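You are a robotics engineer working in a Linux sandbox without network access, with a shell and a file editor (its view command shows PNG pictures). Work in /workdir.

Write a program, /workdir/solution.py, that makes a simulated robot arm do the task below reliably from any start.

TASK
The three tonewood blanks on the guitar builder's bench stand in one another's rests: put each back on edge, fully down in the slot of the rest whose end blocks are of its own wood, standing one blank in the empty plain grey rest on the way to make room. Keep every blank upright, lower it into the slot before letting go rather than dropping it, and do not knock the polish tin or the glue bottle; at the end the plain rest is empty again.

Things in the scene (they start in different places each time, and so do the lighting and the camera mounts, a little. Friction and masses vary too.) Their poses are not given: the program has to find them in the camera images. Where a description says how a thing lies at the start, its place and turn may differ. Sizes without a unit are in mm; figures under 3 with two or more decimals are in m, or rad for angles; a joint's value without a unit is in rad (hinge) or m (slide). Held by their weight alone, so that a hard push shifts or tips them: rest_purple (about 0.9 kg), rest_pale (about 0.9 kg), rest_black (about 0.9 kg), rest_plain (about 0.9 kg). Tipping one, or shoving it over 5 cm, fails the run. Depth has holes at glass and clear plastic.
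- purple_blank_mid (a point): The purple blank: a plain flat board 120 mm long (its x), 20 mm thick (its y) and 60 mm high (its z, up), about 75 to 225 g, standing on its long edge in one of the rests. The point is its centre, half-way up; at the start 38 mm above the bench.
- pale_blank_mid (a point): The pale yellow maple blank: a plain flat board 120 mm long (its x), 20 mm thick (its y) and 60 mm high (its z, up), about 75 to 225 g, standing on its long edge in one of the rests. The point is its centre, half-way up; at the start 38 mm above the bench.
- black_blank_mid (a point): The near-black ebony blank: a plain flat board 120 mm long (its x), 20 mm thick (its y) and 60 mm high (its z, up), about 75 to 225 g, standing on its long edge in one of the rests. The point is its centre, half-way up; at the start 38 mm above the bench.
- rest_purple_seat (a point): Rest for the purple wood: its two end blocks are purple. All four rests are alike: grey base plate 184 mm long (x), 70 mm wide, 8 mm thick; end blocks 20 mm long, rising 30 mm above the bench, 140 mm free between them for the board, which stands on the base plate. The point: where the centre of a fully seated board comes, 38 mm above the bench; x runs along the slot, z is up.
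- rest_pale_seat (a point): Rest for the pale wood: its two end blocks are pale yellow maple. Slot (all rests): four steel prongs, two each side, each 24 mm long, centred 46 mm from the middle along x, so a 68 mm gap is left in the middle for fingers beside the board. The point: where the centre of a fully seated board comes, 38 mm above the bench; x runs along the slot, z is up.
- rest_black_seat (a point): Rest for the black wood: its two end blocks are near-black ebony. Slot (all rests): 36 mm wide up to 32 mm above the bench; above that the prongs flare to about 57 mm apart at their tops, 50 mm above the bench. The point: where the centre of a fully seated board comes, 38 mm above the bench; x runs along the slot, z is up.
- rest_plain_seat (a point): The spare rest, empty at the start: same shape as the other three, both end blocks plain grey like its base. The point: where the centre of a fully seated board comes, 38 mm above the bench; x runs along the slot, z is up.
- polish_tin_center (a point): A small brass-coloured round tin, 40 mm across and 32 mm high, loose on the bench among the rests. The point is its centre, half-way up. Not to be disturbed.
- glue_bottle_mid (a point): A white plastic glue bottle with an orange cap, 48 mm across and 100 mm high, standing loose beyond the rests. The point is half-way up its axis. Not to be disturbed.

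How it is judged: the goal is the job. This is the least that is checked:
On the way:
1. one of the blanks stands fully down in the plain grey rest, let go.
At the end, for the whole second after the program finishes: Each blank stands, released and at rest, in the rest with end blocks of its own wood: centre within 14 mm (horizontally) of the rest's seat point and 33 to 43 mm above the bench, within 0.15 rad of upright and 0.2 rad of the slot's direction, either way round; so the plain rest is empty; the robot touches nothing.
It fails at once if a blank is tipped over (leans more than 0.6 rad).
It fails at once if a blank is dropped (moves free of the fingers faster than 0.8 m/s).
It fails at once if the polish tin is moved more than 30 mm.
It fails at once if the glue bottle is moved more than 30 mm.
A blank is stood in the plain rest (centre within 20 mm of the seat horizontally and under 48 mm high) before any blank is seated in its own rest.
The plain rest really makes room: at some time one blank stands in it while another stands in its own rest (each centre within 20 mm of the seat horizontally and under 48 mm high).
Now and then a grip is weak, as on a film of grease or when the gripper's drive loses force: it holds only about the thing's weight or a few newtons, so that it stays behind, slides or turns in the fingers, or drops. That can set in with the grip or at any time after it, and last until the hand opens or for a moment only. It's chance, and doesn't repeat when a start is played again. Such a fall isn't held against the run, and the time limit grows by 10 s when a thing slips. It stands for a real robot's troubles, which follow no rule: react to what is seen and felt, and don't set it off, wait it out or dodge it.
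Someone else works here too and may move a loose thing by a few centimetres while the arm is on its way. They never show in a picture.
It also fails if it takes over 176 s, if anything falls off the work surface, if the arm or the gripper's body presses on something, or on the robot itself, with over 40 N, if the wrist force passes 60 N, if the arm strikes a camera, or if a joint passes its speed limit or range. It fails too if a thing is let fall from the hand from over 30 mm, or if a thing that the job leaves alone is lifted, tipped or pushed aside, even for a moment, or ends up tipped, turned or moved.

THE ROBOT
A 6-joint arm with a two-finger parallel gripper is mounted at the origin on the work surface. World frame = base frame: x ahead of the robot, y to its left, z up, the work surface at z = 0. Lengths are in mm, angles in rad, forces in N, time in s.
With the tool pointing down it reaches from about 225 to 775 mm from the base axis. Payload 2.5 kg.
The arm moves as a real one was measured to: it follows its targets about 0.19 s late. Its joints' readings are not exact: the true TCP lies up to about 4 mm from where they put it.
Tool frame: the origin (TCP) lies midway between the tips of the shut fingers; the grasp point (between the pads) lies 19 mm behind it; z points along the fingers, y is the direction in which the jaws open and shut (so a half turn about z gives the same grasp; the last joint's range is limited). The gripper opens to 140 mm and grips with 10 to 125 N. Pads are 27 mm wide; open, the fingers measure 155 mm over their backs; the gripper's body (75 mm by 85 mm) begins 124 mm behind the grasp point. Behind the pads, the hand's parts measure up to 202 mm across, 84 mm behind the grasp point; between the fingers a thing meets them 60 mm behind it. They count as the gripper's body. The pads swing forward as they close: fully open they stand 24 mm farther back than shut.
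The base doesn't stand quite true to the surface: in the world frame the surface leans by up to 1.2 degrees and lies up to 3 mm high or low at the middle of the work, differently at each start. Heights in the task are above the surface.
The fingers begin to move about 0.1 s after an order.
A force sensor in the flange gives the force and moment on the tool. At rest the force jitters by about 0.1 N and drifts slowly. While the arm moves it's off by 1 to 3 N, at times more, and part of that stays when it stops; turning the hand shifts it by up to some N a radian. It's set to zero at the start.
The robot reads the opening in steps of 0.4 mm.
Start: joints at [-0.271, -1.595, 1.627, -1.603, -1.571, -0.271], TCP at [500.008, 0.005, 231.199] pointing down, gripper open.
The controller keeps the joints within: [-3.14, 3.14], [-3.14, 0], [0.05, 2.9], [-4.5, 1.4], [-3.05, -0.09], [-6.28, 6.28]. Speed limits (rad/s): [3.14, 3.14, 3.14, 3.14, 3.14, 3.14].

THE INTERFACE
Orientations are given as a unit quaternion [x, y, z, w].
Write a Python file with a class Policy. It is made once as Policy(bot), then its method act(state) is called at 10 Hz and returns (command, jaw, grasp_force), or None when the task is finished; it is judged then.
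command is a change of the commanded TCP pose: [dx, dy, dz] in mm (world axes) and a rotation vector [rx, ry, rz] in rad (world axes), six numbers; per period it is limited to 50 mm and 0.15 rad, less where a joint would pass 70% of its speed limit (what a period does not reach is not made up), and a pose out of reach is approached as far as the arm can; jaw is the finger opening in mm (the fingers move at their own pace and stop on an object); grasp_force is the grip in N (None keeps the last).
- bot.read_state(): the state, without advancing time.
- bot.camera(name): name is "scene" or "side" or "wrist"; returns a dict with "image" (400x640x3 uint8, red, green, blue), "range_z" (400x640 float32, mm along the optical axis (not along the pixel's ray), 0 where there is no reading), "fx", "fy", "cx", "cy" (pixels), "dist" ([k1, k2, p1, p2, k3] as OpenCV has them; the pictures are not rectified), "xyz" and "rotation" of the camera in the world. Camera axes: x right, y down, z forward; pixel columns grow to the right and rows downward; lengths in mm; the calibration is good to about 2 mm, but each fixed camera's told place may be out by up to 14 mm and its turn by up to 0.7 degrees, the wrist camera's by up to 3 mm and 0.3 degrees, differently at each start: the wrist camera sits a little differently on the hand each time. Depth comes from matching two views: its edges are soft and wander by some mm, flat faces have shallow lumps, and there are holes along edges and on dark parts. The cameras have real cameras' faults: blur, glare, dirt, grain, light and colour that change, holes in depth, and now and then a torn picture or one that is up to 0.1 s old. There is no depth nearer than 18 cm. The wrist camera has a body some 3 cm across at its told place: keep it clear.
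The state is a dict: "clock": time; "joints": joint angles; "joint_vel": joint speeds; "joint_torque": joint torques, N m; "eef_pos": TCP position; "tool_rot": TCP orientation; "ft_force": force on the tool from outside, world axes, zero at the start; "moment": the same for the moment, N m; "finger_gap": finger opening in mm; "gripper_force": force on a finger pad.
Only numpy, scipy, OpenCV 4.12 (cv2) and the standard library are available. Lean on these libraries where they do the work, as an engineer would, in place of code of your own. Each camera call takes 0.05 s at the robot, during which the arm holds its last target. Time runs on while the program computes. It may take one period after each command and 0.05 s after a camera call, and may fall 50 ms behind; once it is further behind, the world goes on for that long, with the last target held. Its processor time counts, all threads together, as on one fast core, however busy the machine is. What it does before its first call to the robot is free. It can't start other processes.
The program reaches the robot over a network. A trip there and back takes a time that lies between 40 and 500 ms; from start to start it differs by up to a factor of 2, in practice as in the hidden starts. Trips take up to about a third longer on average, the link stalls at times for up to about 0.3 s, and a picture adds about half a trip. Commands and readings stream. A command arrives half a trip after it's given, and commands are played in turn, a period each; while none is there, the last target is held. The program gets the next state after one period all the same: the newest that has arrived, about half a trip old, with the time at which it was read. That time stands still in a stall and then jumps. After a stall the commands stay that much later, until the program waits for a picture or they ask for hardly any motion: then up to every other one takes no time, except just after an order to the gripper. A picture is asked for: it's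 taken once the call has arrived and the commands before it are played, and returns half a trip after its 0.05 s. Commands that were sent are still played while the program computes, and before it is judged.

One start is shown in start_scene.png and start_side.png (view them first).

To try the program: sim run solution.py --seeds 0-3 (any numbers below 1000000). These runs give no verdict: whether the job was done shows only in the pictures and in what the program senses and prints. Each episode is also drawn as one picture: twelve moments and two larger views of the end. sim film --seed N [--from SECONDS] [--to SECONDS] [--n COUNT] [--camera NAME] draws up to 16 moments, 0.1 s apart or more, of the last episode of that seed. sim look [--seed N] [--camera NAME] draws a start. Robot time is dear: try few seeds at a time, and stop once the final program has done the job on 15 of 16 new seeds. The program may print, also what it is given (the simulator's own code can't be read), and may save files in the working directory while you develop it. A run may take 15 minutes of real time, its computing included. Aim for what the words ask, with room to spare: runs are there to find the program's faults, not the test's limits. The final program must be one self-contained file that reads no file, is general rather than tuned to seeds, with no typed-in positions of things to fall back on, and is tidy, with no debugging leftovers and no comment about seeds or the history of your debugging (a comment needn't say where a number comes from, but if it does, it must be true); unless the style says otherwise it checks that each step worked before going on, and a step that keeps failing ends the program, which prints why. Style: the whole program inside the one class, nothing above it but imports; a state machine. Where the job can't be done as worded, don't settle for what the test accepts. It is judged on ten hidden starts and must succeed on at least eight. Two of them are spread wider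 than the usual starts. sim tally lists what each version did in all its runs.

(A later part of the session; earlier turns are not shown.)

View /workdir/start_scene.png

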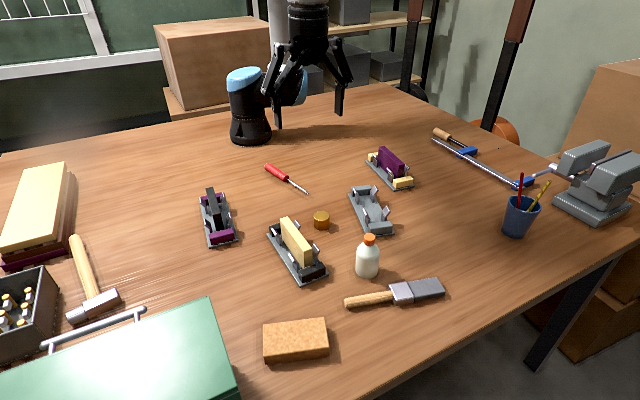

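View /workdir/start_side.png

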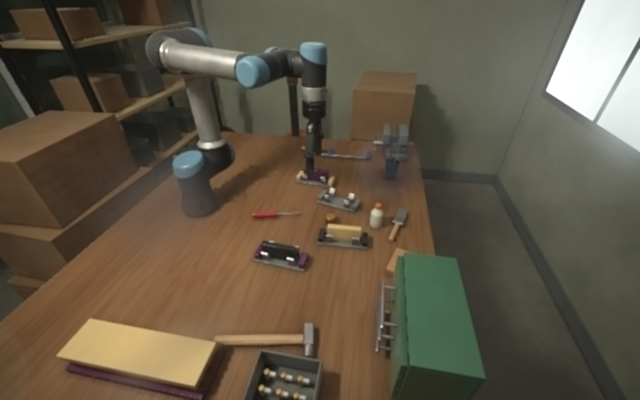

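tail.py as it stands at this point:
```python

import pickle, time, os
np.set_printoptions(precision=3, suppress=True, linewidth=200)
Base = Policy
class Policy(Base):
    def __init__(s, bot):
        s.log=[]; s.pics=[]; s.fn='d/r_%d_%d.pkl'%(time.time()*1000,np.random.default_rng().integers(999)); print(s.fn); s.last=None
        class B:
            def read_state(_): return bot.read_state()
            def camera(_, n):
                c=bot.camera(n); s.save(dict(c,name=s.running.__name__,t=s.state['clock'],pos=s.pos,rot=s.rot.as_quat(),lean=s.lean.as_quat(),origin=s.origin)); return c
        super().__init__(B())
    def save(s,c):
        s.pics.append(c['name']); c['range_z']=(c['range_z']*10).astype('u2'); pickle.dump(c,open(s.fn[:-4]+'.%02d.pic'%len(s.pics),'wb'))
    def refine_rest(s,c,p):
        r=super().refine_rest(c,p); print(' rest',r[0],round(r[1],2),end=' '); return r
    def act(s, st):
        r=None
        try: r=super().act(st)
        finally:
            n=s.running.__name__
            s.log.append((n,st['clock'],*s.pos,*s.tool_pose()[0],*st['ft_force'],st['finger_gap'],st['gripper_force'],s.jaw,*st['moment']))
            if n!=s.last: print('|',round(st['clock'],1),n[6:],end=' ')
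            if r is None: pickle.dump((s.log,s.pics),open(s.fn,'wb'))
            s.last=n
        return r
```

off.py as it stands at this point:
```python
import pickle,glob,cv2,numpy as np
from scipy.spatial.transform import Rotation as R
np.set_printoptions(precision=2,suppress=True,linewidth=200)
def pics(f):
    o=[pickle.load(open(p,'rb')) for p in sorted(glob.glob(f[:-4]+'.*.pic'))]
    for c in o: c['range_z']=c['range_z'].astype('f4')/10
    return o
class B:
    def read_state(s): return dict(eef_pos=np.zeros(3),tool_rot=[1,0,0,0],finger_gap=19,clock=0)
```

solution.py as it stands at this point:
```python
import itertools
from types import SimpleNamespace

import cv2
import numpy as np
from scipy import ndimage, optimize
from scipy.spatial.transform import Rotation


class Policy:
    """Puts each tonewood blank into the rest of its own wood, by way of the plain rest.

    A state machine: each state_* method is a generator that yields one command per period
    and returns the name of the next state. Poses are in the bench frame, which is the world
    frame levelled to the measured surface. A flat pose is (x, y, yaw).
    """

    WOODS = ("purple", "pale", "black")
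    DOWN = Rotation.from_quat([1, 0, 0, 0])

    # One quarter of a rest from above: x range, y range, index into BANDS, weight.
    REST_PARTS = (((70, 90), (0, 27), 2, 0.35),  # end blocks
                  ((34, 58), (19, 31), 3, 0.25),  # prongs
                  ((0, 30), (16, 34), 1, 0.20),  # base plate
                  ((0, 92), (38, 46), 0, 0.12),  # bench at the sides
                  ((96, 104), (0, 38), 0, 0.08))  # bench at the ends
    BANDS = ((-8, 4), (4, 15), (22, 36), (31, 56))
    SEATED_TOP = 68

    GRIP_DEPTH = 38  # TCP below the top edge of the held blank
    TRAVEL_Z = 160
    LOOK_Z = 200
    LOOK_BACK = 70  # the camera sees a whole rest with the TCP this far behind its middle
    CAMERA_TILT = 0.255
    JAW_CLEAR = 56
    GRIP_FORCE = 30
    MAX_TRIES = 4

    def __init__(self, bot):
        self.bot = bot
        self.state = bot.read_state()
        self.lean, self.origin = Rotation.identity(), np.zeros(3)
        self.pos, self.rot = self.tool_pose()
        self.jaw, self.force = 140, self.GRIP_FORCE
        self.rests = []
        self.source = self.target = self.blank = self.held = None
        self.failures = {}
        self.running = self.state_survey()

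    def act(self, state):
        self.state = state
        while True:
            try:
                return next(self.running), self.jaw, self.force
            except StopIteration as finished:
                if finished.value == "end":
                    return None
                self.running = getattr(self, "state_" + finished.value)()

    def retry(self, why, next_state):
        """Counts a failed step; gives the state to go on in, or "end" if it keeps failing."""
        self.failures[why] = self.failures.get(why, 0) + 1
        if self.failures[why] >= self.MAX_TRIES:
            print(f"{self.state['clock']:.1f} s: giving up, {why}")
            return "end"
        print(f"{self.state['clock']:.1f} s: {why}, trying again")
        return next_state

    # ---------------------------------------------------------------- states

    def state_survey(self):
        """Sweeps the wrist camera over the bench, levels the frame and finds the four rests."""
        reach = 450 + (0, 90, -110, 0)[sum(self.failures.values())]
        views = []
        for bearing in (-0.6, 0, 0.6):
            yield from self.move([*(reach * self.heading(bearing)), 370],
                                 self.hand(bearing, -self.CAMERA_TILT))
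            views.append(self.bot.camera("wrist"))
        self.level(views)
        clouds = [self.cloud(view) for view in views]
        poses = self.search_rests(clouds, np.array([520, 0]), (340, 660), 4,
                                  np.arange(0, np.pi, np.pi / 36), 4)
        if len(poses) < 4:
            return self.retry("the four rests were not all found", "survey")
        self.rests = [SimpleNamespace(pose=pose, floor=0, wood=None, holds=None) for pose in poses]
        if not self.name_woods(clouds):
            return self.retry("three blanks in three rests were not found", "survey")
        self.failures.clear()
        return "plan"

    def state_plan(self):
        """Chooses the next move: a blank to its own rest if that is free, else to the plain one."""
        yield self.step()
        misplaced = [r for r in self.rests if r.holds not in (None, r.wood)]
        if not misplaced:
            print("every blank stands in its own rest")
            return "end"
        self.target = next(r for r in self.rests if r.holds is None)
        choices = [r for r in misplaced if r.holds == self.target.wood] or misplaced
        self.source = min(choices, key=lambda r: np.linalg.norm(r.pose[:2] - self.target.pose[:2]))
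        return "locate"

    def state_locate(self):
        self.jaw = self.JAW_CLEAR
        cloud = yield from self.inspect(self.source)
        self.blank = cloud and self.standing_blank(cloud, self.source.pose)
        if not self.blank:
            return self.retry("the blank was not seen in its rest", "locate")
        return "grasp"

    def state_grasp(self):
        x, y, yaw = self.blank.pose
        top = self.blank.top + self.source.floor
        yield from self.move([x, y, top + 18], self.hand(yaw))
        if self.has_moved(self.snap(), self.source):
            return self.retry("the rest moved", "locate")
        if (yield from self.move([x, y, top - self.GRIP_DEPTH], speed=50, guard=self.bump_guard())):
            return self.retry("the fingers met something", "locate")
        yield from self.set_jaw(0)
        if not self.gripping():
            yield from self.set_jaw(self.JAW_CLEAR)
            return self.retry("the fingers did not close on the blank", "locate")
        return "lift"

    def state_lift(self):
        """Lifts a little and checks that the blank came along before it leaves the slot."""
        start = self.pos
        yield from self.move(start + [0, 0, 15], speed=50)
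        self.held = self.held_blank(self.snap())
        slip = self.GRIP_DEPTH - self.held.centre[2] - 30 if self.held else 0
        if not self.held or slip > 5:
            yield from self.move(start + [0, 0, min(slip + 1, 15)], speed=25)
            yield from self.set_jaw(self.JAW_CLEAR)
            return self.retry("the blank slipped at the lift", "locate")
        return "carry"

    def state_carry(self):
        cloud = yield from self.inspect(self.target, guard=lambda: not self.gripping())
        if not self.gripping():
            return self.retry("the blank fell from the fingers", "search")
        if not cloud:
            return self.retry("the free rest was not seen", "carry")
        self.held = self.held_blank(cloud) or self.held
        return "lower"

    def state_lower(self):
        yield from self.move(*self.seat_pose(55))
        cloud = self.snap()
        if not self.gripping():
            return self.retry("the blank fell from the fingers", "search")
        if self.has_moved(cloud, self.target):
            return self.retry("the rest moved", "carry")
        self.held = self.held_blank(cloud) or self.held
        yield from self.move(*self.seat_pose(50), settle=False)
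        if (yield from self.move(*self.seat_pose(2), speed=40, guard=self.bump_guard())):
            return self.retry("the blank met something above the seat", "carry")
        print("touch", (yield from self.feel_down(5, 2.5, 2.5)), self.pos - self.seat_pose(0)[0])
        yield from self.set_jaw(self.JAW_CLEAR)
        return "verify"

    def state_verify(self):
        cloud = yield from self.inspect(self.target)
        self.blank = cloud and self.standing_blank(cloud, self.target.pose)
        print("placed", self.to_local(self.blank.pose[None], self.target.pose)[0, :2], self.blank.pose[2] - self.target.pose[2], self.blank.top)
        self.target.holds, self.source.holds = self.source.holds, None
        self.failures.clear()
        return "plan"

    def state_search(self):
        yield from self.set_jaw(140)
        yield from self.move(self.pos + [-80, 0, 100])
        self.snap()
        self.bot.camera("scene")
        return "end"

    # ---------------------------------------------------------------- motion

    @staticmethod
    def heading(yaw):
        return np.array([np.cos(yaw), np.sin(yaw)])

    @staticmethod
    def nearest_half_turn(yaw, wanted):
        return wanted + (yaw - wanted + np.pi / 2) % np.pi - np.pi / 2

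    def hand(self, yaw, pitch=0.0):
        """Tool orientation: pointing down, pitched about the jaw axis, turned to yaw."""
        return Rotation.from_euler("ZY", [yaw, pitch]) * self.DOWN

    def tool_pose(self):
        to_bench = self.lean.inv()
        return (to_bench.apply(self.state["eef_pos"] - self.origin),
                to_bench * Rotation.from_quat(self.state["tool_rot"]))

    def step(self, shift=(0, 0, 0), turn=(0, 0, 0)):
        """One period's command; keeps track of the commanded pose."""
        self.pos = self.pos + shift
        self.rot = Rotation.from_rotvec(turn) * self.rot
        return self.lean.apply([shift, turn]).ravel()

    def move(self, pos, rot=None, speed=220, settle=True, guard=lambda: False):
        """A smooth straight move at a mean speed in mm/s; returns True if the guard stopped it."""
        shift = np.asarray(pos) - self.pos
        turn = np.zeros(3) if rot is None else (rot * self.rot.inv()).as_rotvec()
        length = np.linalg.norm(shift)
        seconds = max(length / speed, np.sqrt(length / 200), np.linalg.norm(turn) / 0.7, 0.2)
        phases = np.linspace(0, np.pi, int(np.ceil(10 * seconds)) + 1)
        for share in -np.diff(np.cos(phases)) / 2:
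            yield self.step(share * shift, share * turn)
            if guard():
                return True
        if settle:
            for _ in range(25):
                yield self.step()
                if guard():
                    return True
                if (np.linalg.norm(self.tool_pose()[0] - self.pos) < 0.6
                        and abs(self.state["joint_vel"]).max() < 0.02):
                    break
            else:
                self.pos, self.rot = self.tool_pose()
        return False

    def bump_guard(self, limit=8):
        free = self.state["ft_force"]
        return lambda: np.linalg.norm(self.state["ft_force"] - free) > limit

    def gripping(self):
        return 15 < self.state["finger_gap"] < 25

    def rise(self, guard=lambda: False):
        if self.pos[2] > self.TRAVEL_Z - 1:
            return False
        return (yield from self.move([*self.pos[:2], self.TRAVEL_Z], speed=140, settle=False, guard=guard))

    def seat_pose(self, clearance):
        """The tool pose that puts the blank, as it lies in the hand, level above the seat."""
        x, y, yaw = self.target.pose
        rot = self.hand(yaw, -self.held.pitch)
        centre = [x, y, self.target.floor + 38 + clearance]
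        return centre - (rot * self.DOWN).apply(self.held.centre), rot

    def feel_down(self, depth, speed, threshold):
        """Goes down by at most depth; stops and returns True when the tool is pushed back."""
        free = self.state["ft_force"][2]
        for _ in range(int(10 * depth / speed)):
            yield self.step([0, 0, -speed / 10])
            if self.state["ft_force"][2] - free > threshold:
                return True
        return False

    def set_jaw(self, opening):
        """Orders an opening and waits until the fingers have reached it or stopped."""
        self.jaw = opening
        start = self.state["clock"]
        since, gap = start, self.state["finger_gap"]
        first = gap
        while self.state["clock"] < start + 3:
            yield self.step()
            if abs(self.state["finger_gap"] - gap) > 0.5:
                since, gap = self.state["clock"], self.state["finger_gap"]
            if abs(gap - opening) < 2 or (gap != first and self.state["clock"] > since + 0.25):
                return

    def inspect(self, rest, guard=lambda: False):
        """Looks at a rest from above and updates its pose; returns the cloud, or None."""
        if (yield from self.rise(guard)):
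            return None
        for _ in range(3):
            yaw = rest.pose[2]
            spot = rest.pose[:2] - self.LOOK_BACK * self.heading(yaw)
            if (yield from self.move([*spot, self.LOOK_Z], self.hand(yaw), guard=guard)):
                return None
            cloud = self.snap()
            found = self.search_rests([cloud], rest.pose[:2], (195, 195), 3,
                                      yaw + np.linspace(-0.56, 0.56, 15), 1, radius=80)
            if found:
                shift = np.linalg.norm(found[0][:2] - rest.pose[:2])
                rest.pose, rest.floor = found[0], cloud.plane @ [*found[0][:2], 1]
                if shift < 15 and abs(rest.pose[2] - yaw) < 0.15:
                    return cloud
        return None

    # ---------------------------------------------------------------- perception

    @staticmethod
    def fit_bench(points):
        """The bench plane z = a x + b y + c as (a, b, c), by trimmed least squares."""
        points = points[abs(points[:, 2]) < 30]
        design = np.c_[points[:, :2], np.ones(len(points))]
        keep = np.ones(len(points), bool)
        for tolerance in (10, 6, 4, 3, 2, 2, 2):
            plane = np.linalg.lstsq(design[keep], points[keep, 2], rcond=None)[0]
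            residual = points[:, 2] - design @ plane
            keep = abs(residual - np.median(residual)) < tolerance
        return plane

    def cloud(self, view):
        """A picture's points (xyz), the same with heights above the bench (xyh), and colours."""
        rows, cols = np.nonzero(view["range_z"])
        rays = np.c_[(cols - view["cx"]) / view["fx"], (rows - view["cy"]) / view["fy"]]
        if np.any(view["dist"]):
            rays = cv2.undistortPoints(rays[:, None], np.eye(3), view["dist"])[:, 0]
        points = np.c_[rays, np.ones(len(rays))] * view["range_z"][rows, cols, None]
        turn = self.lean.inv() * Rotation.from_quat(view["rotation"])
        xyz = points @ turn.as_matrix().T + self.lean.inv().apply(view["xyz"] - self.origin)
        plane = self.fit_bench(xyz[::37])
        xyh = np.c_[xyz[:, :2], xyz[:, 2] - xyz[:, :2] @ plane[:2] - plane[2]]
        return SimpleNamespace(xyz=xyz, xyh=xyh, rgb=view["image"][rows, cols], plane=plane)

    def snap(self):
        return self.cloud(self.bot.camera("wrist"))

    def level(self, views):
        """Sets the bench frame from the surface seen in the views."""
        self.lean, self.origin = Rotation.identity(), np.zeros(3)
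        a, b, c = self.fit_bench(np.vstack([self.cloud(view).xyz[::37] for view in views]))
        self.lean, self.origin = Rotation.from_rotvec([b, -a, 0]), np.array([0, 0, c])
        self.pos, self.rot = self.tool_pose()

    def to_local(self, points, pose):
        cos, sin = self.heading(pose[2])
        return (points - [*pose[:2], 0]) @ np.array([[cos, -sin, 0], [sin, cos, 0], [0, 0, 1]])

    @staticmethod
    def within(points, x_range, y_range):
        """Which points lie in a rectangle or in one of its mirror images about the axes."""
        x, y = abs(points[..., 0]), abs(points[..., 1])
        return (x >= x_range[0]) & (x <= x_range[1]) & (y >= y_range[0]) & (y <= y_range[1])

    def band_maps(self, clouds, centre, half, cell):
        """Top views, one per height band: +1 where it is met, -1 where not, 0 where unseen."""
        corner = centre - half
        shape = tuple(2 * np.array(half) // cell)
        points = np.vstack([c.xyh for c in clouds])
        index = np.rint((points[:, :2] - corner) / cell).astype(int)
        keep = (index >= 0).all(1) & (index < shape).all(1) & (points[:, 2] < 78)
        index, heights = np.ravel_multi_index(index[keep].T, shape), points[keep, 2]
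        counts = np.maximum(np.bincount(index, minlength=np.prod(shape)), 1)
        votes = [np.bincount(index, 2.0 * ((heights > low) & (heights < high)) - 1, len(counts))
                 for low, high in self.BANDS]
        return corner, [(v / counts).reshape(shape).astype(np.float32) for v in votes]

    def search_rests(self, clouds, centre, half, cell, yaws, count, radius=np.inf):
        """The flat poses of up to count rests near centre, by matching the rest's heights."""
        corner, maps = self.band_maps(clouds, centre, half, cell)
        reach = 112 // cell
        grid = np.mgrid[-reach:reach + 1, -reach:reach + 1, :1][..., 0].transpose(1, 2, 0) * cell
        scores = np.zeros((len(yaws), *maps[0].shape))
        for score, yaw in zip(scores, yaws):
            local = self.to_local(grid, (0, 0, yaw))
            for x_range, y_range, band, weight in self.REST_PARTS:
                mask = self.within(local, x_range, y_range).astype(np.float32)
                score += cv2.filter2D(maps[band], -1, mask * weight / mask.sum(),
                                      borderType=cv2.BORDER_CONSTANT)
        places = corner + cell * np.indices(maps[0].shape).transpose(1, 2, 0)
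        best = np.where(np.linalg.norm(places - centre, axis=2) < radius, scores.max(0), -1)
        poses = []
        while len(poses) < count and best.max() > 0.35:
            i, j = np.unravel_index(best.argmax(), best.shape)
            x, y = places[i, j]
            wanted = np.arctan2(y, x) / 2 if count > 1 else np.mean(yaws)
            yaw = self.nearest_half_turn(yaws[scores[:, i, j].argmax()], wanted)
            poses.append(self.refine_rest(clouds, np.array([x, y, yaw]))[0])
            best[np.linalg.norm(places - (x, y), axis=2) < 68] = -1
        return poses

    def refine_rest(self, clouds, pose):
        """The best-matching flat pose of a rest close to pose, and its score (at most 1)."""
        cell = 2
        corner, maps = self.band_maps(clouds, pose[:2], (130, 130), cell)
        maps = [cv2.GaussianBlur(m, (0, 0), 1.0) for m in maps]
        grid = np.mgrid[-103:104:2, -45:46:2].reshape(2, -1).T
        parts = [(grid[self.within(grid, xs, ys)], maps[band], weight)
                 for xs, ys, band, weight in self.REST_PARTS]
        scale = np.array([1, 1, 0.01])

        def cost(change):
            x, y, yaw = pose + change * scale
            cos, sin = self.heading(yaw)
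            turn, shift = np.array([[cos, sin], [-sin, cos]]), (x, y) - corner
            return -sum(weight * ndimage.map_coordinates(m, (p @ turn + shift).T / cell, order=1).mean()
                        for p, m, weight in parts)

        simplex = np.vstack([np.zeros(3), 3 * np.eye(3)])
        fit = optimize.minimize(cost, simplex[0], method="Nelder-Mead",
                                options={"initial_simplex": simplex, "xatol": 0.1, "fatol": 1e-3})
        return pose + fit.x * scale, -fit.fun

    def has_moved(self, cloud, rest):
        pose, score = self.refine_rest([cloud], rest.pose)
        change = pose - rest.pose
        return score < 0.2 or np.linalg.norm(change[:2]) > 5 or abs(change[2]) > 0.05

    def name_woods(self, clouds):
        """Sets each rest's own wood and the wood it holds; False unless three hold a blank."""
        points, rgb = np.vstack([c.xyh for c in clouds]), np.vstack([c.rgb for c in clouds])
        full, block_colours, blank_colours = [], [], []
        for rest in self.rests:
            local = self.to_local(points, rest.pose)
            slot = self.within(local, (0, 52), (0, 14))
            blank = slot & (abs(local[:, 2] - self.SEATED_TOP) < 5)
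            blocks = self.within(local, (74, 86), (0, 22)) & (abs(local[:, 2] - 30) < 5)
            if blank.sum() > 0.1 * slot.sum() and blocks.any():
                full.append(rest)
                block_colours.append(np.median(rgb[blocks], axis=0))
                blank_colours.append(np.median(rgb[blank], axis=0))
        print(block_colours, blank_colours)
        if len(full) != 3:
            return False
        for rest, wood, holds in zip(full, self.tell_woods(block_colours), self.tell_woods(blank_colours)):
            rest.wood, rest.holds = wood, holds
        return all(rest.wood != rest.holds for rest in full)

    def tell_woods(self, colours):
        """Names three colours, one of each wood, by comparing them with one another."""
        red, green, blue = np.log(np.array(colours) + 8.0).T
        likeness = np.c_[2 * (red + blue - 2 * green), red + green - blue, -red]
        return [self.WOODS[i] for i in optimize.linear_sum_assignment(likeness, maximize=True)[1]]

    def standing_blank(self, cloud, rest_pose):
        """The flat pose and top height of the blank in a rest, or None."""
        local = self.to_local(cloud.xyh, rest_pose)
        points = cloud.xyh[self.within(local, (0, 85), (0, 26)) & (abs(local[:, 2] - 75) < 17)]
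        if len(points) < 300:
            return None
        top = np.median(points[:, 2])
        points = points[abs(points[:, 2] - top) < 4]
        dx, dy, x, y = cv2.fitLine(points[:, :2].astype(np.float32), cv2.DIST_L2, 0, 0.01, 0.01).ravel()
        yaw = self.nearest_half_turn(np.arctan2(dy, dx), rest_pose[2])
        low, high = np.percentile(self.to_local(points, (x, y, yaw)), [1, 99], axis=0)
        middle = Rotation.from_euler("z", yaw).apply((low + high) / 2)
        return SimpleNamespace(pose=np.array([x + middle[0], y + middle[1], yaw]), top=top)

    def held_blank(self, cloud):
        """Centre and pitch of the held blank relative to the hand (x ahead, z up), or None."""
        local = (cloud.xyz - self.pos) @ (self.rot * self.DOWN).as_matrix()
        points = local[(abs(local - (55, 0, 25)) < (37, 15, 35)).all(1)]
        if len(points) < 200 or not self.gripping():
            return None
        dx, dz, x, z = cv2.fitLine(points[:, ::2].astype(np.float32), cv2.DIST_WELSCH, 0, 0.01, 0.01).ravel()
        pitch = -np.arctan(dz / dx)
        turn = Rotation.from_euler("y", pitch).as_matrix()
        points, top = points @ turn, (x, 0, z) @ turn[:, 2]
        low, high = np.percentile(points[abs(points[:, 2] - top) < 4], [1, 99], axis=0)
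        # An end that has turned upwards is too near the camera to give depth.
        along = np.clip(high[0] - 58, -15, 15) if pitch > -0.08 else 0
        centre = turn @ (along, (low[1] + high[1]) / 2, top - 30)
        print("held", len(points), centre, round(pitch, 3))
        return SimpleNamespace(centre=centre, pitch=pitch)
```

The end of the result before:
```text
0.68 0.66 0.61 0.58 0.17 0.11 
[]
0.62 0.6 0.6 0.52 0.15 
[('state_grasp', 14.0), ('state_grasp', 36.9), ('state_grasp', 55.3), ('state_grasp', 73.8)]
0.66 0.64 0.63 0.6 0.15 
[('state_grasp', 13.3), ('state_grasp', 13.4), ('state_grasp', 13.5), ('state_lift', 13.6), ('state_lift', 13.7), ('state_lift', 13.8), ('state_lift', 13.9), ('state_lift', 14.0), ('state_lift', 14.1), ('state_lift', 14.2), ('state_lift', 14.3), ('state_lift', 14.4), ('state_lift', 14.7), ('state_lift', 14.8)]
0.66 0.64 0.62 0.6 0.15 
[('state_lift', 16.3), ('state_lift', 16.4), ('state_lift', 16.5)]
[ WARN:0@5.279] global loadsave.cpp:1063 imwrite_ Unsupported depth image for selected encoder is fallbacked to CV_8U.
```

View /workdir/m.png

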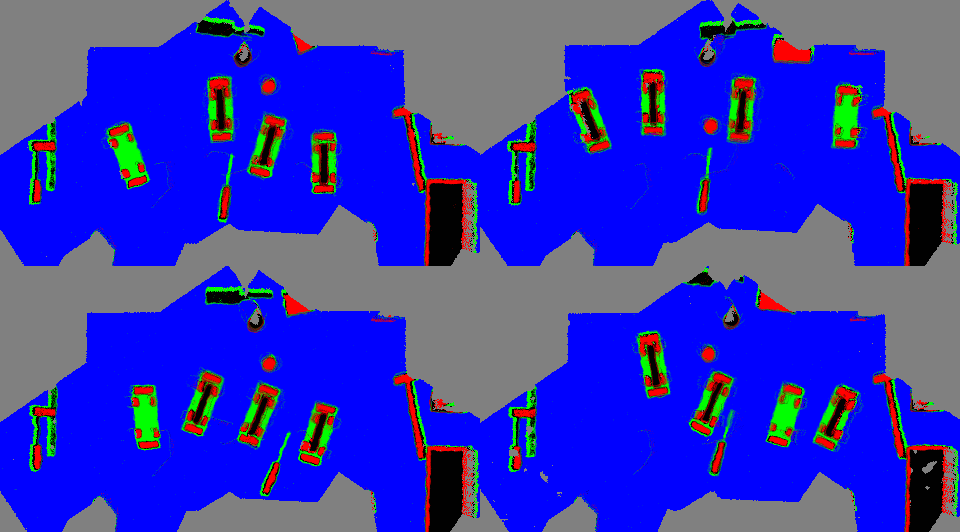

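```bash
cd /workdir; cp solution.py v1.py; python3 - <<'E'
old=open('v1.py').read()
def part(a,b): i=old.index(a); return old[i:old.index(b,i)]
s='''from types import SimpleNamespace

import cv2
import numpy as np
from scipy import ndimage, optimize
from scipy.spatial.transform import Rotation


class Policy:
    """Puts each tonewood blank into the rest of its own wood, by way of the plain rest.

    A state machine: each state_* method is a generator that yields one command per period
    and returns the name of the next state.

        survey -> plan -> locate -> grasp -> lift -> carry -> lower -> verify -> plan ... end
        a lost blank: search -> locate;  a blank that lies on its side: stand_up -> locate

    Poses are in the bench frame, which is the world frame levelled to the measured surface.
    A rest's pose is (x, y, yaw). All pictures come from the wrist camera.
    """

    WOODS = ("purple", "pale", "black")
    DOWN = Rotation.from_quat([1, 0, 0, 0])

    # One quarter of a rest from above: x range, y range, height, weight in the match.
    REST_PARTS = (((70, 90), (0, 27), 30, 0.35),  # end blocks
                  ((34, 58), (19, 31), 50, 0.25),  # prongs
                  ((0, 30), (16, 34), 8, 0.20),  # base plate
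                  ((0, 92), (38, 46), 0, 0.12),  # bench at the sides
                  ((96, 104), (0, 38), 0, 0.08))  # bench at the ends
    BANDS = {0: (-8, 4), 8: (4, 15), 30: (22, 36), 50: (31, 56)}  # readings that fit each height
    SEAT_Z = 38
    HALF_HEIGHT = 30
    HALF_THICKNESS = 10

    MAP_CORNER = np.array([90, -720])
    MAP_SHAPE = (280, 480)
    MAP_CELL = 3

    TRAVEL_Z = 155  # a held blank clears the glue bottle
    LOOK_Z = 200
    LOOK_BACK = 70  # the camera sees a whole rest with the TCP this far behind its middle
    SURVEY_Z = 370
    CAMERA_TILT = 0.255
    JAW_CLEAR = 56
    GRIP_FORCE = 25
    FIRM_FORCE = 80
    MAX_TRIES = 4

    def __init__(self, bot):
        self.bot = bot
        self.state = bot.read_state()
        self.lean, self.origin = Rotation.identity(), np.zeros(3)  # the bench frame
        self.pos, self.rot = self.tool_pose()  # the commanded pose
        self.jaw, self.force = 140, self.GRIP_FORCE
        self.views, self.rests = [], []
        self.clutter = None  # height map of everything but the rests and blanks
        self.wood = self.source = self.target = None  # the move under way
        self.blank = self.held = None  # its blank as last seen on the bench, and in the hand
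        self.failures = {}
        self.running = self.state_survey()

'''+part('    def act(','    def state_survey')+'''    def state_survey(self):
        """Sweeps the camera over the bench, levels the frame and finds the rests and woods."""
        reach = (480, 570, 380)[sum(self.failures.values()) % 3]
        self.views = self.views[-3:]
        for bearing in (-0.6, 0, 0.6):
            yield from self.move([*(reach * self.heading(bearing)), self.SURVEY_Z],
                                 self.hand(bearing, -self.CAMERA_TILT))
            self.views.append(self.bot.camera("wrist"))
        self.level(self.views)
        clouds = [self.cloud(view) for view in self.views]
        poses = self.search_rests(clouds, np.array([520, 0]), (360, 680), 4,
                                  np.arange(0, np.pi, np.pi / 36), count=4)
        if len(poses) < 4:
            return self.retry("the four rests were not all found", "survey")
        for pose in poses:
            pose[2] = self.nearest_half_turn(pose[2], self.bearing(pose) / 2)
        self.rests = [SimpleNamespace(pose=pose, floor=0, wood=None, holds=None) for pose in poses]
        if not self.name_woods(clouds):
            return self.retry("three blanks in one another's rests were not found", "survey")
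        self.map_clutter(clouds)
        return "plan"

    def state_plan(self):
        """Chooses the next move: a blank to its own rest if that is free, else to the plain one."""
        yield self.step()
        self.failures.clear()
        misplaced = [r for r in self.rests if r.holds not in (None, r.wood)]
        if not misplaced:
            print(f"{self.state['clock']:.1f} s: every blank stands in its own rest")
            return "end"
        self.target = next(r for r in self.rests if r.holds is None)
        choices = [r for r in misplaced if r.holds == self.target.wood] or misplaced
        self.source = min(choices, key=lambda r: np.linalg.norm(r.pose[:2] - self.target.pose[:2]))
        self.wood, self.source.holds = self.source.holds, None
        return "locate"

    def state_locate(self):
        """Measures the blank from close above, in its rest or wherever else it was last seen."""
        self.jaw, self.force = self.JAW_CLEAR, self.GRIP_FORCE
        if self.source:
            cloud = yield from self.inspect(self.source)
            blank = cloud and self.find_blank(cloud, self.source.pose[:2])
        else:
            cloud = yield from self.look_at(self.blank.centre[:2], self.blank.yaw)
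            blank = self.find_blank(cloud, self.blank.centre[:2])
        if not blank:
            return self.retry("the blank is not where it was", "search")
        self.blank = blank
        return "grasp" if blank.tilt < 0.65 else "stand_up"

    def state_grasp(self):
        """Grips the standing blank at its middle, as deep as the things beside it allow."""
        rot, up = self.blank.rot * self.DOWN, self.blank.rot.apply([0, 0, 1])
        top = self.blank.centre + self.HALF_HEIGHT * up
        heights = self.known_heights()
        depth = next((d for d in (36, 27, 18)
                      if self.clearance(heights, top - d * up, rot, self.JAW_CLEAR) > 2), 12)
        yield from self.move(top + 18 * up, rot)
        if self.source and not self.still_there(self.snap(), self.source):
            return self.retry("the rest has moved", "locate")
        if (yield from self.move(top - depth * up, speed=50, guard=self.bump_guard())):
            return self.retry("the fingers met something", "locate")
        yield from self.set_jaw(0)
        if not self.gripping():
            yield from self.set_jaw(self.JAW_CLEAR)
            return self.retry("the fingers did not close on the blank", "locate")
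        return "lift"

    def state_lift(self):
        """Lifts a little and checks that the blank came along; if not, sets it back."""
        start, lift = self.pos, 15
        yield from self.move(start + [0, 0, lift], speed=50)
        self.held = self.held_blank(self.snap())
        slip = self.blank.centre[2] - start[2] - self.held.centre[2] if self.held else 0
        if self.held and slip < 5 and not self.grip_is_weak():
            return "carry"
        yield from self.move(start + [0, 0, np.clip(slip + 1, 0, lift)], speed=25)
        yield from self.set_jaw(self.JAW_CLEAR)
        return self.retry("the grip did not hold at the lift", "locate")

    def state_carry(self):
        """Brings the blank above the free rest and checks both once more."""
        if not (yield from self.rise(self.watch_grip)):
            pos, rot = self.seat_pose(60)
            above = [*pos[:2], self.TRAVEL_Z]
            if not (yield from self.move(above, rot, settle=False, guard=self.watch_grip)):
                yield from self.move(pos, speed=120, guard=self.watch_grip)
        cloud = self.snap()
        if not self.gripping():
            return self.retry("the blank fell from the fingers", "search")
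        self.held = self.held_blank(cloud) or self.held
        if not self.still_there(cloud, self.target):
            yield from self.inspect(self.target)
            return self.retry("the free rest is not where it was", "carry")
        return "lower"

    def state_lower(self):
        """Lowers the blank until it is felt to stand on the base plate, and lets go."""
        self.force = self.GRIP_FORCE
        yield from self.move(*self.seat_pose(52), settle=False)
        bumped = self.bump_guard()
        if (yield from self.move(*self.seat_pose(2), speed=40,
                                 guard=lambda: bumped() or self.grip_is_weak())):
            if bumped():
                return self.retry("the blank met something above the seat", "carry")
            yield from self.move(self.pos)
            self.held = self.held_blank(self.snap()) or self.held
            if not self.gripping():
                return self.retry("the blank fell from the fingers", "search")
            if (yield from self.move(*self.seat_pose(2), speed=20, guard=bumped)):
                return self.retry("the blank met something above the seat", "carry")
        if not (yield from self.feel_down(8)) and self.gripping() and not self.grip_is_weak():
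            print(f"{self.state['clock']:.1f} s: at seat height, but no contact was felt")
        yield from self.set_jaw(self.JAW_CLEAR)
        return "verify"

    def state_verify(self):
        """Checks that the blank stands fully down in the slot."""
        self.source = self.target
        cloud = yield from self.inspect(self.target)
        blank = cloud and self.find_blank(cloud, self.target.pose[:2])
        if not blank:
            return self.retry("the blank is not seen in the rest", "search")
        off = self.to_local(blank.centre, self.target.pose) - [0, 0, self.target.floor + self.SEAT_Z]
        if np.hypot(*off[:2]) > 11 or abs(off[2]) > 3 or blank.tilt > 0.1:
            return self.retry("the blank is not fully seated", "locate")
        print(f"{self.state['clock']:.1f} s: {self.wood} blank stands in the "
              f"{self.target.wood or 'plain'} rest, {off.round(1)} mm from the seat")
        self.target.holds = self.wood
        return "plan"

    def state_search(self):
        """Looks from high up for the blank, around the place where it was missed."""
        missed = self.tool_pose()[0][:2]
        yield from self.rise()
        self.jaw = 140
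        for back, aside in ((90, 0), (140, 0.35), (140, -0.35)):
            bearing = self.bearing(missed) + aside
            reach = np.clip(np.linalg.norm(missed) - back, 330, 600)
            yield from self.move([*(reach * self.heading(bearing)), self.SURVEY_Z],
                                 self.hand(bearing, -self.CAMERA_TILT))
            cloud = self.snap()
            for rest in self.rests:
                self.update_rest(cloud, rest, 0.45)
            blank = self.find_blank(cloud, missed, radius=350, shortest=75)
            if blank:
                self.blank = blank
                self.source = next((r for r in self.rests
                                    if np.linalg.norm(r.pose[:2] - blank.centre[:2]) < 25), None)
                return "verify" if self.source is self.target else "locate"
        return self.retry("the blank was not found", "search")

    def state_stand_up(self):
        """Takes a fallen blank to a free place, turning it on edge if its ends can be gripped."""
        heights = self.known_heights()
        grip = self.fallen_grip(heights)
        place = grip and self.free_place(heights, grip)
        if not place:
            return self.retry("there is no room to pick up the fallen blank", "locate")
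        self.jaw, self.force = grip.opening, self.FIRM_FORCE
        yield from self.move([*grip.pos[:2], self.TRAVEL_Z], grip.rot, settle=False)
        yield from self.move(grip.pos + [0, 0, 30])
        if (yield from self.move(grip.pos, speed=20, guard=self.bump_guard())):
            return self.retry("the fingers met something", "locate")
        yield from self.set_jaw(0)
        if not self.gripping(grip.width) or self.grip_is_weak():
            yield from self.set_jaw(grip.opening)
            return self.retry("the fingers did not hold the fallen blank", "locate")
        pos, rot = place
        path = (([*self.pos[:2], self.TRAVEL_Z], None, False), ([*pos[:2], self.TRAVEL_Z], rot, False),
                (pos + [0, 0, 10], None, True))
        for point, turn, settle in path:
            if (yield from self.move(point, turn, settle=settle,
                                     guard=lambda: not self.gripping(grip.width))):
                return self.retry("the blank fell from the fingers", "search")
        self.force = self.GRIP_FORCE
        yield from self.feel_down(20, speed=4)
        yield from self.set_jaw(grip.opening)
        self.source = None
        self.blank.centre = pos - rot.apply([0, 0, grip.ahead])
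        self.blank.yaw = self.bearing(pos)
        return "locate"

    # ---------------------------------------------------------------- motion

    @staticmethod
    def bearing(point):
        return np.arctan2(point[1], point[0])

'''+part('    @staticmethod\n    def heading','    def move(')+'''    def move(self, pos, rot=None, speed=220, settle=True, guard=lambda: False):
        """A smooth straight move at a mean speed in mm/s; returns True if the guard stopped it.

        The turn is interpolated in Euler angles, so that the last joint never winds up.
        """
        start, shift = self.pos, np.asarray(pos) - self.pos
        angles = (self.rot * self.DOWN).as_euler("ZYX")
        turn = np.zeros(3) if rot is None else (rot * self.DOWN).as_euler("ZYX") - angles
        length = np.linalg.norm(shift)
        seconds = max(length / speed, np.sqrt(length / 200), np.linalg.norm(turn) / 0.7, 0.2)
        phases = np.linspace(0, np.pi, int(np.ceil(10 * seconds)) + 1)[1:]
        for share in (1 - np.cos(phases)) / 2:
            rot = Rotation.from_euler("ZYX", angles + share * turn) * self.DOWN
            yield self.step(start + share * shift - self.pos, (rot * self.rot.inv()).as_rotvec())
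            if guard():
                return True
        return settle and (yield from self.settle(guard))

    def settle(self, guard):
        """Waits for the arm to arrive; if it does not, takes its pose as the commanded one."""
        for _ in range(25):
            yield self.step()
            if guard():
                return True
            pos, rot = self.tool_pose()
            if np.linalg.norm(pos - self.pos) < 1.2 and abs(self.state["joint_vel"]).max() < 0.012:
                return False
        self.pos, self.rot = pos, rot
        return False

    def rise(self, guard=lambda: False):
        """Goes straight up to travel height; returns True if the guard stopped it."""
        if self.pos[2] > self.TRAVEL_Z - 1:
            return False
        above = [*self.pos[:2], self.TRAVEL_Z]
        return (yield from self.move(above, speed=140, settle=False, guard=guard))

    def feel_down(self, depth, speed=2.5):
        """Goes down by at most depth; stops and returns True when the tool is pushed back."""
        free = self.state["ft_force"][2]
        for _ in range(int(10 * depth / speed)):
            yield self.step([0, 0, -speed / 10])
            if self.state["ft_force"][2] - free > 2.5:
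                return True
        return False

    def set_jaw(self, opening):
        """Orders an opening and waits until the fingers have reached it or stopped."""
        self.jaw = opening
        start = since = self.state["clock"]
        first = gap = self.state["finger_gap"]
        while self.state["clock"] < start + 3:
            yield self.step()
            if abs(self.state["finger_gap"] - gap) > 0.5:
                since, gap = self.state["clock"], self.state["finger_gap"]
            if abs(gap - opening) < 2 or (abs(gap - first) > 4 and self.state["clock"] > since + 0.25):
                return

    def look_at(self, spot, yaw):
        yield from self.rise()
        behind = spot - self.LOOK_BACK * self.heading(yaw)
        yield from self.move([*behind, self.LOOK_Z], self.hand(yaw))
        return self.snap()

    def inspect(self, rest):
        """Looks at a rest until it is in the middle of the view; returns the cloud, or None."""
        for _ in range(3):
            before = rest.pose
            cloud = yield from self.look_at(before[:2], before[2])
            if self.update_rest(cloud, rest, 0.3) and (abs(rest.pose - before) < (12, 12, 0.15)).all():
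                return cloud
        return None

    def seat_pose(self, clearance):
        """The tool pose that puts the blank, as it lies in the hand, level above the seat."""
        x, y, yaw = self.target.pose
        rot = self.hand(yaw, -self.held.pitch)
        centre = [x, y, self.target.floor + self.SEAT_Z + clearance]
        return centre - (rot * self.DOWN).apply(self.held.centre), rot

    # ---------------------------------------------------------------- touch

    def bump_guard(self):
        free = self.state["ft_force"]
        return lambda: np.linalg.norm(self.state["ft_force"] - free) > 8

    def gripping(self, width=2 * HALF_THICKNESS):
        return abs(self.state["finger_gap"] - width) < 6

    def grip_is_weak(self):
        return self.state["gripper_force"] < 0.6 * self.GRIP_FORCE

    def watch_grip(self):
        """Guard for carrying: squeezes harder if the grip fades, True if the blank is gone."""
        if self.grip_is_weak():
            self.force = self.FIRM_FORCE
        return not self.gripping()

    # ---------------------------------------------------------------- room for the hand

    def map_index(self, points):
        index = np.rint((points[:, :2] - self.MAP_CORNER) / self.MAP_CELL).astype(int)
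        return tuple(np.clip(index, 0, np.array(self.MAP_SHAPE) - 1).T)

    def map_in_frame(self, pose):
        """The place of every map cell relative to a rest."""
        cells = np.indices((*self.MAP_SHAPE, 1))[..., 0].transpose(1, 2, 0)
        return self.to_local(cells * self.MAP_CELL + [*self.MAP_CORNER, 0], pose)

    def map_clutter(self, clouds):
        """Maps the heights of the other things, a little widened; unseen places count as tall."""
        points = np.vstack([c.xyh for c in clouds])
        points = points[points[:, 2] < 250]
        heights = np.full(self.MAP_SHAPE, -1.0)
        np.maximum.at(heights, self.map_index(points), np.where(points[:, 2] > 6, points[:, 2], 0))
        for rest in self.rests:
            heights[self.within(self.map_in_frame(rest.pose), (0, 104), (0, 47))] = 0
        heights = ndimage.maximum_filter(ndimage.median_filter(heights, 3), 5)
        self.clutter = np.where(heights < 0, 100, heights)

    def known_heights(self):
        """Height map of everything but the blank that is being moved."""
        heights, margin = self.clutter, 4
        solids = [part[:3] for part in self.REST_PARTS[:2]] + [((0, 92), (0, 35), 8)]
        blank = ((0, 70), (0, 18), self.SEAT_Z + self.HALF_HEIGHT)
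        for rest in self.rests:
            local = self.map_in_frame(rest.pose)
            for (x0, x1), (y0, y1), height in solids + ([blank] if rest.holds else []):
                covered = self.within(local, (x0 - margin, x1 + margin), (y0 - margin, y1 + margin))
                heights = np.maximum(heights, covered * height)
        return heights

    @staticmethod
    def pads_back(opening):
        """How far the fingertips stand behind the TCP at an opening."""
        return 24 * (opening / 140) ** 2.4

    def clearance(self, heights, pos, rot, opening):
        """Least height of the hand's outline above a height map."""
        tip, half = -self.pads_back(opening), opening / 2
        slices = (((-14, 14), (half, half + 8), tip), ((-14, 14), (half, half + 10), tip - 30),
                  ((-14, 14), (half, half + 25), tip - 60), ((-19, 19), (0, half + 35), -103),
                  ((-38, 38), (0, 64), -143), ((-45, 100), (0, 45), -205))
        outline = np.array([(x, side * y, z) for xs, ys, z in slices for side in (-1, 1)
                            for x in np.linspace(*xs, 4) for y in np.linspace(*ys, 5)])
        points = pos + rot.apply(outline)
        return (points[:, 2] - heights[self.map_index(points)]).min()

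    def fallen_grip(self, heights):
        """A grip on the fallen blank: slanted on its ends, else across its width; or None.

        Its pitch is that of the hand when it sets the blank down, with the centre at its height.
        """
        slant = -np.pi / 3
        across = Rotation.from_euler("x", np.pi / 2) * self.DOWN
        for width, pitch, height, relative in (
                (120, slant, self.HALF_HEIGHT, self.hand(np.pi / 2, slant)),
                (60, 0, self.HALF_THICKNESS, across)):
            ahead, grips = self.pads_back(width) + (-1.5 if pitch else 4), []
            for flip in Rotation.create_group("D2"):
                rot = self.blank.rot * flip * relative
                approach = rot.apply([0, 0, 1])
                pos = self.blank.centre + ahead * approach
                if approach[2] < -0.7 and self.clearance(heights, pos, rot, width + 20) > 1:
                    grips.append(SimpleNamespace(pos=pos, rot=rot, width=width, opening=width + 20,
                                                 pitch=pitch, height=height, ahead=ahead))
            if grips:
                return min(grips, key=self.wrist_stretch)
        return None

    @staticmethod
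    def wrist_stretch(grip):
        """How far a grip takes the wrist from the middle of the arm's reach."""
        return abs(np.linalg.norm((grip.pos - grip.rot.apply([0, 0, 300]))[:2]) - 500)

    def free_place(self, heights, grip):
        """The nearest tool pose that sets the gripped blank down on bare bench, or None."""
        room = ndimage.distance_transform_edt(heights == 0) * self.MAP_CELL
        widened = ndimage.maximum_filter(heights, 13)
        spots = np.array([reach * self.heading(bearing) for reach in range(340, 641, 20)
                          for bearing in np.arange(-0.9, 0.91, 0.05)])
        spots = spots[room[self.map_index(spots)] > 75]
        side = np.copysign(np.pi / 2, (grip.rot * self.DOWN).as_euler("ZYX")[0])
        for spot in sorted(spots, key=lambda s: np.linalg.norm(s - grip.pos[:2])):
            rot = self.hand(self.bearing(spot) + (side if grip.pitch else 0), grip.pitch)
            pos = [*spot, grip.height] + rot.apply([0, 0, grip.ahead])
            if self.clearance(widened, pos, rot, grip.opening) > grip.height / 2:
                return pos, rot
        return None

    # ---------------------------------------------------------------- perception

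'''+part('    @staticmethod\n    def fit_bench','    def has_moved')+'''    def update_rest(self, cloud, rest, least_score):
        """Finds a rest again near its last pose; False if it is not seen."""
        found = self.search_rests([cloud], rest.pose[:2], (186, 186), 3,
                                  rest.pose[2] + np.linspace(-0.49, 0.49, 15),
                                  radius=70, least_score=least_score)
        if found:
            rest.pose, rest.floor = found[0], cloud.plane @ [*found[0][:2], 1]
        return bool(found)

    def still_there(self, cloud, rest):
        """Whether the rest right under the hand, half of which is in view, is where it was."""
        before = rest.pose
        return self.update_rest(cloud, rest, 0.24) and (abs(rest.pose - before) < (7, 7, 0.07)).all()

'''+part('    def name_woods','    def standing_blank').replace('        print(block_colours, blank_colours)\n','')+'''    def find_blank(self, cloud, near, radius=110, shortest=104):
        """The blank being moved: what stands above all known things and has its shape; or None."""
        points = cloud.xyh[(cloud.xyh[:, 2] > 12) & (cloud.xyh[:, 2] < 135)]
        points = points[np.linalg.norm(points[:, :2] - near, axis=1) < radius]
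        points = points[points[:, 2] > self.known_heights()[self.map_index(points)] + 6]
        mask = np.zeros(self.MAP_SHAPE, bool)
        mask[self.map_index(points)] = True
        mask = ndimage.binary_opening(ndimage.binary_closing(mask), np.ones((3, 3)))
        labels = ndimage.maximum_filter(ndimage.label(mask)[0], 3)[self.map_index(points)]
        points[:, 2] += points[:, :2] @ cloud.plane[:2] + cloud.plane[2]
        lumps = sorted((points[labels == n] for n in set(labels) - {0}), key=len, reverse=True)
        fits = (self.fit_blank(lump, shortest) for lump in lumps if len(lump) > 250)
        return next(filter(None, fits), None)

    @staticmethod
    def main_face(points):
        """The points of the largest flat face, by RANSAC."""
        a, b, c = np.random.default_rng(0).choice(points, (3, 100))
        normals = np.cross(b - a, c - a)
        distances = abs(points @ normals.T - (a * normals).sum(1))
        inliers = distances < 2 * np.linalg.norm(normals, axis=1)
        return points[inliers[:, inliers.sum(0).argmax()]]

    def fit_blank(self, points, shortest):
        """A blank's pose from its top edge or its broad side, or None if the size is wrong."""
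        face = self.main_face(points)
        along, _, normal = np.linalg.svd(face - face.mean(0), full_matrices=False)[2]
        normal = normal * np.sign(normal[2])
        along = along * np.sign(along[:2] @ self.heading(self.bearing(face[0]) / 2))
        axes = np.c_[along, np.cross(normal, along), normal]
        low, high = np.percentile(face @ axes, [1, 99], axis=0)
        (length, width, _), middle = high - low, (low + high) / 2
        if not (shortest < length < 130 and 12 < width < 68):
            return None
        if width < 32 and normal[2] > 0.75:
            yaw, pitch, roll = Rotation.from_matrix(axes).as_euler("ZYX")
            # So narrow a face does not show a slight lean reliably.
            rot = Rotation.from_euler("ZYX", [yaw, pitch * (abs(pitch) > 0.05), roll * (abs(roll) > 0.2)])
            centre = axes @ middle - rot.apply([0, 0, self.HALF_HEIGHT])
        else:
            if abs(axes[2, 1]) > 0.3:  # the lower part of a sloping side may be hidden
                middle[1] = high[1] - 29 if axes[2, 1] > 0 else low[1] + 29
            rot = Rotation.from_matrix(axes) * Rotation.from_euler("x", -np.copysign(np.pi / 2, axes[2, 1]))
            centre = axes @ middle - self.HALF_THICKNESS * normal
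        tilt = np.arccos(min(rot.as_matrix()[2, 2], 1))
        return SimpleNamespace(centre=centre, rot=rot, yaw=self.bearing(along), tilt=tilt)

'''+old[old.index('    def held_blank'):].replace('        print("held", len(points), centre, round(pitch, 3))\n','').replace('top - 30','top - self.HALF_HEIGHT')
def rep(a,b):
    global s
    assert a in s,a; s=s.replace(a,b)
rep('''        votes = [np.bincount(index, 2.0 * ((heights > low) & (heights < high)) - 1, len(counts))
                 for low, high in self.BANDS]
        return corner, [(v / counts).reshape(shape).astype(np.float32) for v in votes]
''','''        maps = {}
        for band, (low, high) in self.BANDS.items():
            votes = np.bincount(index, np.where((heights > low) & (heights < high), 1, -1), len(counts))
            maps[band] = (votes / counts).reshape(shape).astype(np.float32)
        return corner, maps
''')
rep('yaws, count, radius=np.inf):','yaws, count=1, radius=np.inf, least_score=0.3):')
rep('best.max() > 0.35','best.max() > least_score')
rep('''            x, y = places[i, j]
            wanted = np.arctan2(y, x) / 2 if count > 1 else np.mean(yaws)
            yaw = self.nearest_half_turn(yaws[scores[:, i, j].argmax()], wanted)
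            poses.append(self.refine_rest(clouds, np.array([x, y, yaw]))[0])
            best[np.linalg.norm(places - (x, y), axis=2) < 68] = -1
''','''            poses.append(self.refine_rest(clouds, np.r_[places[i, j], yaws[scores[:, i, j].argmax()]]))
            best[np.linalg.norm(places - places[i, j], axis=2) < 68] = -1
''')
rep('The flat poses of','The poses of')
rep('flat pose of a rest close to pose, and its score (at most 1).','pose of a rest close to pose.')
rep('maps = [cv2.GaussianBlur(m, (0, 0), 1.0) for m in maps]','maps = {band: cv2.GaussianBlur(m, (0, 0), 1.0) for band, m in maps.items()}')
rep('fit.x * scale, -fit.fun','fit.x * scale')
open('solution.py','w').write(s)
t=open('tail.py').read()
i=t.index('    def refine_rest'); j=t.index('    def act')
t=t[:i]+'''    def fit_blank(s,p,k):
        r=super().fit_blank(p,k); print('blank',len(p),r and (r.centre,r.rot.as_euler('ZYX')),end=' '); return r
    def still_there(s,c,r):
        b=r.pose; k=super().still_there(c,r); print('d',r.pose-b,end=' '); return k
    def held_blank(s,c):
        r=super().held_blank(c); print('held',r and np.r_[r.centre,r.pitch],end=' '); return r
'''+t[j:]
open('tail.py','w').write(t.replace('precision=3','precision=2'))
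E
cat > o2.py <<'E'
from off import *
from solution import Policy
import time
for f in sorted(glob.glob('d/r_*.pkl'))[:4]:
    o=pics(f); p=Policy(B()); p.level(o[:3]); cl=[p.cloud(v) for v in o[:3]]
    from types import SimpleNamespace as N
    p.rests=[N(pose=q,floor=0,wood=None,holds=None) for q in p.search_rests(cl,np.array([520,0]),(340,660),4,np.arange(-1.5,1.6,np.pi/36),4)]
    p.map_clutter(cl); rng=np.random.default_rng(1)
    for v in o[3:]:
        c=p.cloud(v); r=min(p.rests,key=lambda r:np.linalg.norm(r.pose[:2]-v['xyz'][:2]+[40,-15]))
        if v['name'] in('state_locate','state_verify'):
            t=time.process_time(); p.update_rest(c,r,.3); b=p.find_blank(c,r.pose[:2]); print(p.to_local(b.centre,r.pose),round(b.tilt,2),round(p.clearance(p.known_heights(),b.centre-[0,0,6],b.rot*p.DOWN,56)),round(time.process_time()-t,2))
        if v['name'] in('state_lower',):
            p.update_rest(c,r,.24); q=r.pose; e=[]
            for k in range(4):
                r.pose=q+rng.uniform(-1,1,3)*[35,35,.2]; e.append(p.update_rest(c,r,.24) and round(np.linalg.norm(r.pose-q),1))
            r.pose=q; print('   hover refind',np.array(e))
E
python3 o2.py
```

```text
[-1.21  0.47 36.5 ] 0.0 25 0.56
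   hover refind [0.1 0.1 0.1 0.1]
[-0.88 -0.18 36.14] 0.0 25 0.56
[ 2.71 -0.19 36.97] 0.0 26 0.56
   hover refind [0.  0.2 0.1 0.3]
[-0.96  0.04 36.91] 0.0 26 0.54
[-0.96 -0.94 37.64] 0.0 26 0.53
   hover refind [0.  0.2 0.2 0. ]
[-0.89 -0.78 36.99] 0.0 26 0.53
[-1.28  0.25 36.24] 0.0 25 0.58
   hover refind [0.3 1.2 0.5 1.2]
[-0.43 -1.04 37.58] 0.0 26 0.55
[-3.09 -0.41 37.93] 0.0 27 0.57
   hover refind [0.2 0.1 0.1 0.2]
[-0.45 -1.09 38.97] 0.0 28 0.54
[ 0.3   0.76 37.1 ] 0.0 26 0.55
   hover refind [0.  0.  0.  0.1]
[-0.53 -0.31 38.11] 0.0 27 0.54
[ 0.89 -0.06 37.49] 0.0 26 0.58
   hover refind [0.4 0.3 0.2 0.4]
[ 0.19 -0.79 37.2 ] 0.0 26 0.54
[ 0.03 -1.29 38.93] 0.0 28 0.53
   hover refind [0.2 0.1 0.1 0.1]
[ 0.66 -0.66 37.17] 0.0 26 0.56
[ 0.52  0.73 37.48] 0.0 26 0.56
[ 0.95 -2.19 37.25] 0.0 26 0.55
   hover refind [0.1 0.1 0.1 0.2]
[ 0.67 -0.92 37.39] 0.0 26 0.56
[-0.94 -0.46 37.59] 0.0 26 0.57
   hover refind [0.2 0.1 0.1 0.1]
[ 0.06 -0.75 37.7 ] 0.0 26 0.56
[ 6.39  0.9  37.67] 0.0 26 0.57
   hover refind [0.1 0.  0.  0. ]
[-0.29 -0.82 37.48] 0.0 26 0.56
[ 0.3  -1.06 37.4 ] 0.0 26 0.57
   hover refind [0.  0.1 0.1 0. ]
[-0.15 -1.9  37.91] 0.0 27 0.57
[ 2.57  0.39 39.48] 0.0 28 0.59
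   hover refind [0.  0.1 0.1 0.1]
[ 0.6  -0.54 39.02] 0.0 28 0.53
[ 6.7   1.28 37.82] 0.0 26 0.56
   hover refind [0.1 0.1 0.1 0. ]
[ 0.65 -0.44 39.48] 0.0 28 0.58
[-1.52 -0.17 37.17] 0.0 26 0.6
   hover refind [0.1 0.1 0.1 0.1]
[ 0.18  0.55 38.08] 0.0 27 0.57
[ 0.88 -0.68 38.84] 0.0 28 0.57
   hover refind [0.2 0.2 0.2 0.2]
[ 1.7  -0.08 37.38] 0.0 26 0.49
```

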